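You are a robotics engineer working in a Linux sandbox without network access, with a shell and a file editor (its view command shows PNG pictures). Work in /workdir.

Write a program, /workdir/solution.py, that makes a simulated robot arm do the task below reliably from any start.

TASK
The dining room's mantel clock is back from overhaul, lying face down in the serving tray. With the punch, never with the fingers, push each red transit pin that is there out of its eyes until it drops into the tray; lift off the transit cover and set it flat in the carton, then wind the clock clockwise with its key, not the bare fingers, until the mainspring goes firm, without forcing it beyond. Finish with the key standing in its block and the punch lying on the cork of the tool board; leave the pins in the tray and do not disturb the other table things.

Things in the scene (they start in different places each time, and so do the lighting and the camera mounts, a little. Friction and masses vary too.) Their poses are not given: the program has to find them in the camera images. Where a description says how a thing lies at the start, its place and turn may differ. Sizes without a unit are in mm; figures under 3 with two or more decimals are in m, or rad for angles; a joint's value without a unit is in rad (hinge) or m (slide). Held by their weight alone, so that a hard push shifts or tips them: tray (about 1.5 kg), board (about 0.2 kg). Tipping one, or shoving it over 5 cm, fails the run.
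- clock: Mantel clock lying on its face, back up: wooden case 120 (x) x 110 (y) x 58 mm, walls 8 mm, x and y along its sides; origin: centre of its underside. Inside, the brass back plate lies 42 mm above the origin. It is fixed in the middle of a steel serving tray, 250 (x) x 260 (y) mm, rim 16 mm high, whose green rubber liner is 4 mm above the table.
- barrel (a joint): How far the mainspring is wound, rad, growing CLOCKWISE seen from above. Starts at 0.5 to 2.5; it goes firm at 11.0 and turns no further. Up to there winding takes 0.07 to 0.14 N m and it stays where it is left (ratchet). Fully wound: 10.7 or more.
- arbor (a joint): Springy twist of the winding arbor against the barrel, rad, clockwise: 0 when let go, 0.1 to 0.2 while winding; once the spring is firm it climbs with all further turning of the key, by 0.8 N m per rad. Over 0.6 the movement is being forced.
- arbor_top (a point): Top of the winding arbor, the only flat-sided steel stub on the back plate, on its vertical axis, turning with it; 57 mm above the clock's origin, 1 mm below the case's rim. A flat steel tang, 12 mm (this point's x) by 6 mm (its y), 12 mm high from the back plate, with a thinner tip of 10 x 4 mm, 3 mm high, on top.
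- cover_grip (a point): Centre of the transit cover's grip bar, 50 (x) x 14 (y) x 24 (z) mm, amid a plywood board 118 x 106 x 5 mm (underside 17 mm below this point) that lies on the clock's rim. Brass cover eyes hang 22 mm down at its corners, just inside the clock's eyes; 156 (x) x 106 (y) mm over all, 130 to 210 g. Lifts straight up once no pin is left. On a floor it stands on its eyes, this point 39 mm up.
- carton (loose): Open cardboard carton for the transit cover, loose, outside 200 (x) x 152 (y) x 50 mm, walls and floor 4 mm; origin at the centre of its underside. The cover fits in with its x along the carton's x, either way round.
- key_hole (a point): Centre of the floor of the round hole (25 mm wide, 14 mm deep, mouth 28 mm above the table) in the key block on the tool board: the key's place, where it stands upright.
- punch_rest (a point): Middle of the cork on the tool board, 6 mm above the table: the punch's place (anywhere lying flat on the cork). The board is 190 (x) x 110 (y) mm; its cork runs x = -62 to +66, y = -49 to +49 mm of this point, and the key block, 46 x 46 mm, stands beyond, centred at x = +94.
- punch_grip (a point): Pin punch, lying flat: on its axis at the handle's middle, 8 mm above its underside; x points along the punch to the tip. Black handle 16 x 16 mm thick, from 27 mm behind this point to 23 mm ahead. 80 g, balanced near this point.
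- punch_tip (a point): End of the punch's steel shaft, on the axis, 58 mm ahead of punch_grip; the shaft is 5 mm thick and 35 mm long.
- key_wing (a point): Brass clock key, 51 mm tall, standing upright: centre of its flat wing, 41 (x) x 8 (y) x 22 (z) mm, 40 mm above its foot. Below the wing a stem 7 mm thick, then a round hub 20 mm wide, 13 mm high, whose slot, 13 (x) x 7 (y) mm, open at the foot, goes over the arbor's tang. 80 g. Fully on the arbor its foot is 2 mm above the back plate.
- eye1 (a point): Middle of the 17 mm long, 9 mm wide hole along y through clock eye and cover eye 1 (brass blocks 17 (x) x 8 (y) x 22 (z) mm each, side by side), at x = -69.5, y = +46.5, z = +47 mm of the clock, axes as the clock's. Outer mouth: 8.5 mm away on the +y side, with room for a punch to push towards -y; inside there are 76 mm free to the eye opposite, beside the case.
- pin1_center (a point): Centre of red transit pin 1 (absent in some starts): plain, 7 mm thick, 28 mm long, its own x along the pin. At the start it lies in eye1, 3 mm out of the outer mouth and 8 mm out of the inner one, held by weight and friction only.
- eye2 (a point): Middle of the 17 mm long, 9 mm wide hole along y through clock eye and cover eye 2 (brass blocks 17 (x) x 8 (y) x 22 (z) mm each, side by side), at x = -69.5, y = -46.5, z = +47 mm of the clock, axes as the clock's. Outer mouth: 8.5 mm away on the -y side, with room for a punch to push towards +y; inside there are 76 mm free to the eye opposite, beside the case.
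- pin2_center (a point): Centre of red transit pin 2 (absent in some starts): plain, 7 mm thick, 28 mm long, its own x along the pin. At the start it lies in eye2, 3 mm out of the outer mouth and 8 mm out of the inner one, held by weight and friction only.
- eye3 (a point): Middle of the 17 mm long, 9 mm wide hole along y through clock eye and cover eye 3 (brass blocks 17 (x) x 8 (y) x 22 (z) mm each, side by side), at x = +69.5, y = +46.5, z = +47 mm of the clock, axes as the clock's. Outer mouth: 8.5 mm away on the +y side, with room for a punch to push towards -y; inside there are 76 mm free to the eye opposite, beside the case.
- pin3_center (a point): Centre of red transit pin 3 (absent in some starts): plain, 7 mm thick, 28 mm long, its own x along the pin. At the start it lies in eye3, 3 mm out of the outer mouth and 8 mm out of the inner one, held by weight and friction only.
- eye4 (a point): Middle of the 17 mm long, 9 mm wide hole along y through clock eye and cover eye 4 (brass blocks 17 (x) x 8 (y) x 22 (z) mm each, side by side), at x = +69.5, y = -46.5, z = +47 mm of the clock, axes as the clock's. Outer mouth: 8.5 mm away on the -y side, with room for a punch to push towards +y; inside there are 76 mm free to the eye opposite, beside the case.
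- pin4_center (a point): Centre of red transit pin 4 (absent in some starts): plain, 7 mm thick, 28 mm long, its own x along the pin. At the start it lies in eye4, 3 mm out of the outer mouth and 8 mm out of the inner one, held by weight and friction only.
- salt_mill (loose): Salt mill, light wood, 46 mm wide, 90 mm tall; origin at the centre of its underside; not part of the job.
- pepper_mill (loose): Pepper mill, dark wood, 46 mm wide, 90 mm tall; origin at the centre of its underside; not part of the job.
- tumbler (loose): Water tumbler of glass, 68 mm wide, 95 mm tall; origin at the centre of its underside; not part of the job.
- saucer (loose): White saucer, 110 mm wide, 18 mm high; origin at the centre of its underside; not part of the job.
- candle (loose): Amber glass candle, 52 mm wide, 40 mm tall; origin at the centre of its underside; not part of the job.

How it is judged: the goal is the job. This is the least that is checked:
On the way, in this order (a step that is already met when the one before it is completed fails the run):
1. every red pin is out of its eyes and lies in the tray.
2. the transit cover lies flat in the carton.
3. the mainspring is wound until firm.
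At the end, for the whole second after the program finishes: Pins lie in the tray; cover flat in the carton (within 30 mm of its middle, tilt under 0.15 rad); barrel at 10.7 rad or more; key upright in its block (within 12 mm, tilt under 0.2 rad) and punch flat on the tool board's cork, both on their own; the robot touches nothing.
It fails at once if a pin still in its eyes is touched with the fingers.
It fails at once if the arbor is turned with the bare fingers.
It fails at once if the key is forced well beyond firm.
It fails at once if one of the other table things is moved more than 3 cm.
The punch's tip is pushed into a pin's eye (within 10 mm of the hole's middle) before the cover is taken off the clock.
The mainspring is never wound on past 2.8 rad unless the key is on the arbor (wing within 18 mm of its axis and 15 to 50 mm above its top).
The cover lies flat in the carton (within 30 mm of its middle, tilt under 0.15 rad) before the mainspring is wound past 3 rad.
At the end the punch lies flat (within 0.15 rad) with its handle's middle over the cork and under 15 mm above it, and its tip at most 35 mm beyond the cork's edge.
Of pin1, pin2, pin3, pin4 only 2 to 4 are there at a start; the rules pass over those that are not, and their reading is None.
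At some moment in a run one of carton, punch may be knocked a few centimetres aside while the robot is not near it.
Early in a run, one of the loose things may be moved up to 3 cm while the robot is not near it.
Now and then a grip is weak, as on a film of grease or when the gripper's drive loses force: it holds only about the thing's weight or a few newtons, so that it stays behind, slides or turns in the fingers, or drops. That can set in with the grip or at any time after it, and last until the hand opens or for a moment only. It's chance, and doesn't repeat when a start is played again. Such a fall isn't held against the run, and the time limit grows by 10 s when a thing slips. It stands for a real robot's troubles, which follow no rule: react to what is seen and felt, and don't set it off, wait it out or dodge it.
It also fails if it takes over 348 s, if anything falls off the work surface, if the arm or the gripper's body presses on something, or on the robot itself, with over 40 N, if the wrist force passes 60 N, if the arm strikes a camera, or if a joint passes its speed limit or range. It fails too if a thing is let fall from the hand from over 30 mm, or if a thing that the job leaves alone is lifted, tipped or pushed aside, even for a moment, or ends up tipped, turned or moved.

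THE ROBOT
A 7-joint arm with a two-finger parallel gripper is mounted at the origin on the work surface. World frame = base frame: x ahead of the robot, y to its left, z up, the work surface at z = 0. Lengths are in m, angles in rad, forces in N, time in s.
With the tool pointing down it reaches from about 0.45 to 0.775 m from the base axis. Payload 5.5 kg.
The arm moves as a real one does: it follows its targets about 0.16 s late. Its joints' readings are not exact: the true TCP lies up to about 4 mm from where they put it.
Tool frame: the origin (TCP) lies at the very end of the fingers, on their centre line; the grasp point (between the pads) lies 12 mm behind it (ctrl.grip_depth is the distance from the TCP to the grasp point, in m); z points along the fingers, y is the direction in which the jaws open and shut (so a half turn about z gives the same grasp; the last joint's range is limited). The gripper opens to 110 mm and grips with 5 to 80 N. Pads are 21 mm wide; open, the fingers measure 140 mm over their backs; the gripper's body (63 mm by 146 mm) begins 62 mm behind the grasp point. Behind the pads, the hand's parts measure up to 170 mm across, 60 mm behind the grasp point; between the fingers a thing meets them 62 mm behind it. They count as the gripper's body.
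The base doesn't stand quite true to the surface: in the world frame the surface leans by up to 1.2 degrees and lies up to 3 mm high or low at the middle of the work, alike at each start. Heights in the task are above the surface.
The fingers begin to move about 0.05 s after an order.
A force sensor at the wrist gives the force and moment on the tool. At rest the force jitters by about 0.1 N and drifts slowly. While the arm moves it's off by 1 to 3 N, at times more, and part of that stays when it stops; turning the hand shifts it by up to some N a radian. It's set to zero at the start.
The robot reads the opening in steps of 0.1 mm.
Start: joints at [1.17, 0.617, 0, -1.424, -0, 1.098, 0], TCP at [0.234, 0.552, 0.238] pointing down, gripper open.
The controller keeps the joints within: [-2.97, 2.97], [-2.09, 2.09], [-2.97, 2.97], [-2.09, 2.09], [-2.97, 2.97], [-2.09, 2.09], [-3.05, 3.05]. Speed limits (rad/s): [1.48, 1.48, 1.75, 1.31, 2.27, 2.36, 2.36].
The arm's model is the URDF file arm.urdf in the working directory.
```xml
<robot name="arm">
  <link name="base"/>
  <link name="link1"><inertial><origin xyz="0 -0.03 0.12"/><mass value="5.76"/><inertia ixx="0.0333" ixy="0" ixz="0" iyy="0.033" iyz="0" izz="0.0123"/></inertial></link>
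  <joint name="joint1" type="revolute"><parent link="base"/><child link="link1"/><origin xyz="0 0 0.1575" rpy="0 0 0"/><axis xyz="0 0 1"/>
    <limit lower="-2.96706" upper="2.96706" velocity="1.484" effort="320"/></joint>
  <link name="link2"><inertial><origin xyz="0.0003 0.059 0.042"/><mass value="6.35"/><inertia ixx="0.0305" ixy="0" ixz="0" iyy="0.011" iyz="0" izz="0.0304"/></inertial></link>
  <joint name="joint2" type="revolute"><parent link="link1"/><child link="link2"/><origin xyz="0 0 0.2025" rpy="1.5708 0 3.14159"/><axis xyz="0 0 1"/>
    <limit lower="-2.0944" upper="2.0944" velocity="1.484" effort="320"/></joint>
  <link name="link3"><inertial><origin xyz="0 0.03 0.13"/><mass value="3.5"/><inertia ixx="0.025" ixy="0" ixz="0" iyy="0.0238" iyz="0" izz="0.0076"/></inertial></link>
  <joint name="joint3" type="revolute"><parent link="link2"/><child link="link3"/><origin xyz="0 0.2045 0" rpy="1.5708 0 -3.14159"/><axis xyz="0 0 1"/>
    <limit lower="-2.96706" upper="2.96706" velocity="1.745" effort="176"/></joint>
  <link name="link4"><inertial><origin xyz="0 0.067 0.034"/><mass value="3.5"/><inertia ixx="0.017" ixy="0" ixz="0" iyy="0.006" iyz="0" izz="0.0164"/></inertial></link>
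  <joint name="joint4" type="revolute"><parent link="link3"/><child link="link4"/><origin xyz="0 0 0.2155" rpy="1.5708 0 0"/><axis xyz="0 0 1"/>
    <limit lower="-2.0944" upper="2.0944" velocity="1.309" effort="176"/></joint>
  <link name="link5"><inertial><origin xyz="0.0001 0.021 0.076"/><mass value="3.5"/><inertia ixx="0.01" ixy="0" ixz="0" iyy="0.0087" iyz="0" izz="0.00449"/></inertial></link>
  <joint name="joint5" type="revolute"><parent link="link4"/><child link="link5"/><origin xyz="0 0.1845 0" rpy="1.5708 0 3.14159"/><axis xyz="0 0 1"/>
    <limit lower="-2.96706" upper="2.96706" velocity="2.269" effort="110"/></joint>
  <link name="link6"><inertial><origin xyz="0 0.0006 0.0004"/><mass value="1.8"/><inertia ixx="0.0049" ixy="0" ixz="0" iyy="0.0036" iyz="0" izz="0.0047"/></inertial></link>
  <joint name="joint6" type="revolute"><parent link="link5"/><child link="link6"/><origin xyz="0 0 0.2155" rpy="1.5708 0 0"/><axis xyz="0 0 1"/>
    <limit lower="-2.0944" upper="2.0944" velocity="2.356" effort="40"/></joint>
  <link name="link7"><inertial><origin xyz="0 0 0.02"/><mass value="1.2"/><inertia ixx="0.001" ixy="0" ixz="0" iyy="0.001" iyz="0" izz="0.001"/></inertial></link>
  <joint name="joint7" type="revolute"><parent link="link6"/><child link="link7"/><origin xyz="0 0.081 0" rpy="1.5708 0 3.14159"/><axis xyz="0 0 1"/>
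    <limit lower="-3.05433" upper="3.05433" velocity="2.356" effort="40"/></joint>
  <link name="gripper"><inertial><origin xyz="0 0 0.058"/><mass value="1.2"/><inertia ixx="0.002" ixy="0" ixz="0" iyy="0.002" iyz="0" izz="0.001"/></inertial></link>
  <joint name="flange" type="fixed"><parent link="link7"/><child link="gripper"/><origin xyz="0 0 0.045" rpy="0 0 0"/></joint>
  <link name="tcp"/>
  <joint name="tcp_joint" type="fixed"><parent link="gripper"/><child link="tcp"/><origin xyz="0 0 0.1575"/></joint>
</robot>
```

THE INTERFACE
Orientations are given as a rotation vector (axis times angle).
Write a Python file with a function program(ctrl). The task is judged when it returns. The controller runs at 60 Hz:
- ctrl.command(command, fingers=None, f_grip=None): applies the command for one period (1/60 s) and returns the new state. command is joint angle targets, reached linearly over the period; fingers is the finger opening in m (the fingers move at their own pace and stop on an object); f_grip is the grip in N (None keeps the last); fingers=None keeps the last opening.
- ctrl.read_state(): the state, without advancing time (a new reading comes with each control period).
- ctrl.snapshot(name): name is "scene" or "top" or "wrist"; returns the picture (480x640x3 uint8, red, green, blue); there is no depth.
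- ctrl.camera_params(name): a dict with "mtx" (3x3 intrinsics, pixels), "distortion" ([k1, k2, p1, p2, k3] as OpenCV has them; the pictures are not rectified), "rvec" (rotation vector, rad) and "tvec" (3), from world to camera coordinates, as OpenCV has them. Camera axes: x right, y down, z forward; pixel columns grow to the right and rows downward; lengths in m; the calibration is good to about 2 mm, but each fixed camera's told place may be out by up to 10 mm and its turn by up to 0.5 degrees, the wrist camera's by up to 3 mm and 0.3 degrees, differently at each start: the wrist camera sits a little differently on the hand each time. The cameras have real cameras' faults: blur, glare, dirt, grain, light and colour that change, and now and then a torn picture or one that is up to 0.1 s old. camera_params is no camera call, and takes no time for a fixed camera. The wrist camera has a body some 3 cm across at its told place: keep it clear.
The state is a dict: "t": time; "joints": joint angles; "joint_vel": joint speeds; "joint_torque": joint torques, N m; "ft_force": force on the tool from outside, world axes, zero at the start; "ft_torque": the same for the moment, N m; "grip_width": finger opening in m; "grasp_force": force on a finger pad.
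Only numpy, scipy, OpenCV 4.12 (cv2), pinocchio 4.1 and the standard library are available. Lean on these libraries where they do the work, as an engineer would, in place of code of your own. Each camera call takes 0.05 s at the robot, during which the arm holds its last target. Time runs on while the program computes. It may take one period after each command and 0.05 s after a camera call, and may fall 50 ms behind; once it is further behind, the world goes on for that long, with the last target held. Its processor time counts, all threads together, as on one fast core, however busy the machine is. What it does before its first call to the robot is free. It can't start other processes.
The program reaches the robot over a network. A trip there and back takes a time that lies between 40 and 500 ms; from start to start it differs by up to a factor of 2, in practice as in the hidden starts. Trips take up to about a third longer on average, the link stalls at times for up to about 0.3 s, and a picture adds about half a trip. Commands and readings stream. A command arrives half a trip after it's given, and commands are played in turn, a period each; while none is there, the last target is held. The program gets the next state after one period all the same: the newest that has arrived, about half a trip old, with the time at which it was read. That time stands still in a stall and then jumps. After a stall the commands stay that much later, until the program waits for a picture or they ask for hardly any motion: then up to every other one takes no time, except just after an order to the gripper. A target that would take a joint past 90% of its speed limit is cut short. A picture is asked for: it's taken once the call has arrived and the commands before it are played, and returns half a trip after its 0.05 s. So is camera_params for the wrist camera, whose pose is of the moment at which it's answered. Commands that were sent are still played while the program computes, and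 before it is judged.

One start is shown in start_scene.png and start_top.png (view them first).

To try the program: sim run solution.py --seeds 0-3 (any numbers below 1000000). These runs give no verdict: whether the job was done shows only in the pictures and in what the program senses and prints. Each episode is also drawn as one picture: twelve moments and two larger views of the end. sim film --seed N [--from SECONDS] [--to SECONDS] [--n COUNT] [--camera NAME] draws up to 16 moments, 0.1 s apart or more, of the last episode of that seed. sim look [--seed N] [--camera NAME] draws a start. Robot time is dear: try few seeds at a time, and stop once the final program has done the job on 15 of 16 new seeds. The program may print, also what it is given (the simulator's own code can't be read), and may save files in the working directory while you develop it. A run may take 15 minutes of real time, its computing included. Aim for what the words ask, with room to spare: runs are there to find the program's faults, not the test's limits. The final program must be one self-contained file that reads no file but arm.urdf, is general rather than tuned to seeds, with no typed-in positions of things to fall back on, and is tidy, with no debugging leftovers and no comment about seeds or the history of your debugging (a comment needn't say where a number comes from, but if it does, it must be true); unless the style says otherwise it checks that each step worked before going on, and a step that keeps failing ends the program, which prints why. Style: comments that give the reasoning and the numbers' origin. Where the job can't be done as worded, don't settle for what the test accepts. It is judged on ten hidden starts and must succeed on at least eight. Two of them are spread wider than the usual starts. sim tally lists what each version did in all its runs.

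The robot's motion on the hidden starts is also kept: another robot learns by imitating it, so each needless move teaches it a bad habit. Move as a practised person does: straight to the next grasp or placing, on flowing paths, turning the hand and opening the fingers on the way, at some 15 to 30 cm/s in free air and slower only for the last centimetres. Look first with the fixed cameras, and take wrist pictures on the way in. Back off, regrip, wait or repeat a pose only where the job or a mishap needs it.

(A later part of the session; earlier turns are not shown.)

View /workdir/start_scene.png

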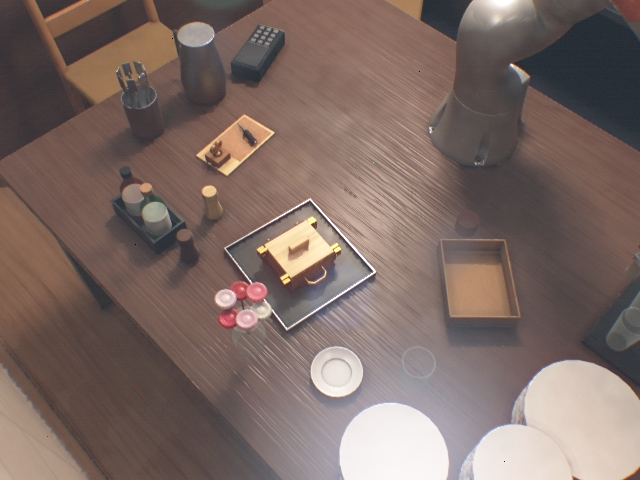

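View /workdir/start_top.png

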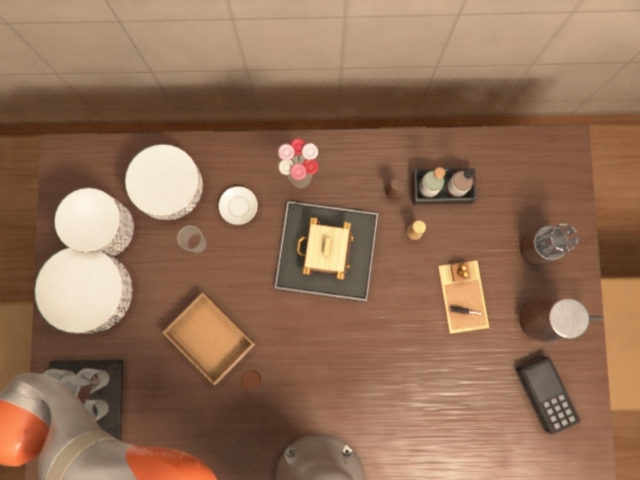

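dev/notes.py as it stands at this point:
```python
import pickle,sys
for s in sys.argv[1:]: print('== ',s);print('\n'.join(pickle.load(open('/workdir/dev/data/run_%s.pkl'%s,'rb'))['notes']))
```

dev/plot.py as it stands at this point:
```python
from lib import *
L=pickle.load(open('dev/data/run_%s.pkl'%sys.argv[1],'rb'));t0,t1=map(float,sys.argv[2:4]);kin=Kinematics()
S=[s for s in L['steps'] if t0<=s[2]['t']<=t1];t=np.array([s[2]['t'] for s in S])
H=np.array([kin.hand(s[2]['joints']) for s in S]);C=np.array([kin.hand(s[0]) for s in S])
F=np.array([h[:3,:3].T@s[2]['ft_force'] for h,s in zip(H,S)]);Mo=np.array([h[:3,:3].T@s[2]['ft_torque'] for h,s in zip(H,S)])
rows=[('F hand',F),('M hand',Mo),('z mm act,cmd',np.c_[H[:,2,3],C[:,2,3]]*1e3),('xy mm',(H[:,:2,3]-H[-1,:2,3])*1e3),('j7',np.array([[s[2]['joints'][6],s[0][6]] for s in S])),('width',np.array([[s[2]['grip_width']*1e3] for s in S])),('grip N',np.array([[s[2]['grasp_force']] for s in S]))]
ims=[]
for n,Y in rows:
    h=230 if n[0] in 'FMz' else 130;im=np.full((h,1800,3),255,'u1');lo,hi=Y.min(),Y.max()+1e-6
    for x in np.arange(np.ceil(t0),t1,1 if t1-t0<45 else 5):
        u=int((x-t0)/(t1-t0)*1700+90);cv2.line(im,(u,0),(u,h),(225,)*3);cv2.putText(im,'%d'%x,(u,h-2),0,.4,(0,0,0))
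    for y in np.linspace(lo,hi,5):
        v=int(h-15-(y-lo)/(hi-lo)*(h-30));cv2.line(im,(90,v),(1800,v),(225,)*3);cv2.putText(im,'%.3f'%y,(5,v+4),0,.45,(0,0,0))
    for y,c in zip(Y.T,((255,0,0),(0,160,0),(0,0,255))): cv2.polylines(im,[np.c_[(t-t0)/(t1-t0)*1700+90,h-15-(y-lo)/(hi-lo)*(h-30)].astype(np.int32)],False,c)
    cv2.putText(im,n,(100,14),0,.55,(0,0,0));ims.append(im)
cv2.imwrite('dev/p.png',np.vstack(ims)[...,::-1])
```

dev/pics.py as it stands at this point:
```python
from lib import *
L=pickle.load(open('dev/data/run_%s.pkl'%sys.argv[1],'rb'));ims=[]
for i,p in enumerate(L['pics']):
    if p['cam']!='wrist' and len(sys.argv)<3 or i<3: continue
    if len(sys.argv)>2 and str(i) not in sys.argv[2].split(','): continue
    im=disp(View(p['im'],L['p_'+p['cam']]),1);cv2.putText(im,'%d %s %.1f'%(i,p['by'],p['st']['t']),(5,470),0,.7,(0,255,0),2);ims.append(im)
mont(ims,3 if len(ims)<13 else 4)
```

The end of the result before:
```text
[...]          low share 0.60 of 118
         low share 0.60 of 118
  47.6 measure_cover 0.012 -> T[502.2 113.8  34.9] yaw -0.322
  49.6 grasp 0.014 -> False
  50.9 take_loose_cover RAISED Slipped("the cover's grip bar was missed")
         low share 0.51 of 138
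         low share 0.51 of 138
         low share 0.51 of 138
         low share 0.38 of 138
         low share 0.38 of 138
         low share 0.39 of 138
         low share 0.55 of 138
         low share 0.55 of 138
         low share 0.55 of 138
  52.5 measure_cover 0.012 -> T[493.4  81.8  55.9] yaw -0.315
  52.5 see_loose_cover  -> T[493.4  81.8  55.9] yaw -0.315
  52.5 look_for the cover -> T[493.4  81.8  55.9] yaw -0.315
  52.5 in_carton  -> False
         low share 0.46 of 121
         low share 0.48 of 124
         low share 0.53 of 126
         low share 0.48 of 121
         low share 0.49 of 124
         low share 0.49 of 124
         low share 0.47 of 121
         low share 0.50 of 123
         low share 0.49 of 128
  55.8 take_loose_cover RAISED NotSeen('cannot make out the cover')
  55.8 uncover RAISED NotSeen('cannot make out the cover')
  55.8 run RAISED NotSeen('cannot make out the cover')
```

```bash
cd /workdir/dev; cat grip.py; python3 notes.py 18 21 28 | grep "grasp\|=="; python3 plot.py 28 37.5 41; python3 pics.py 28 9,10,11,12,13,14,15; cd ..;  sim film --seed 28 --from 39.3 --to 41 --n 8 --camera scene
```

View /workdir/dev/m.png

View /workdir/dev/p.png

```text
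import pickle,sys,numpy as np
for n in sys.argv[1:]:
    L=pickle.load(open('/workdir/dev/data/run_%s.pkl'%n,'rb'));f=None;closed=False;t0=0;out=[];last=None
    for q,k,s in L['steps']:
        if k: t0=s['t'];f=k.get('f_grip',f);closed=k['fingers']==0 if 'fingers' in k else closed
        if closed and s['t']>t0+.8 and abs(s['grasp_force']-f)>2:
            if last is None or abs(s['grasp_force']-last)>1.5: out.append('%.1f:%.1fN/%d w%.1f'%(s['t'],s['grasp_force'],f,s['grip_width']*1e3));last=s['grasp_force']
        else: last=None
    print(n,out[:14])
==  18
   8.6 grasp 0.016 -> True
  13.1 grasp 0.016 -> True
  34.9 grasp 0.014 -> True
  48.6 grasp 0.008 -> True
  61.0 grasp 0.008 -> True
  67.0 grasp 0.008 -> True
  72.4 grasp 0.008 -> True
==  21
   9.4 grasp 0.016 -> True
  43.2 grasp 0.014 -> True
  64.3 grasp 0.008 -> True
  69.2 grasp 0.008 -> True
  82.6 grasp 0.008 -> True
  88.8 grasp 0.008 -> True
==  28
   8.9 grasp 0.016 -> True
  39.0 grasp 0.014 -> True
  49.6 grasp 0.014 -> False
picture: /workdir/pics/part_4_28.png
```

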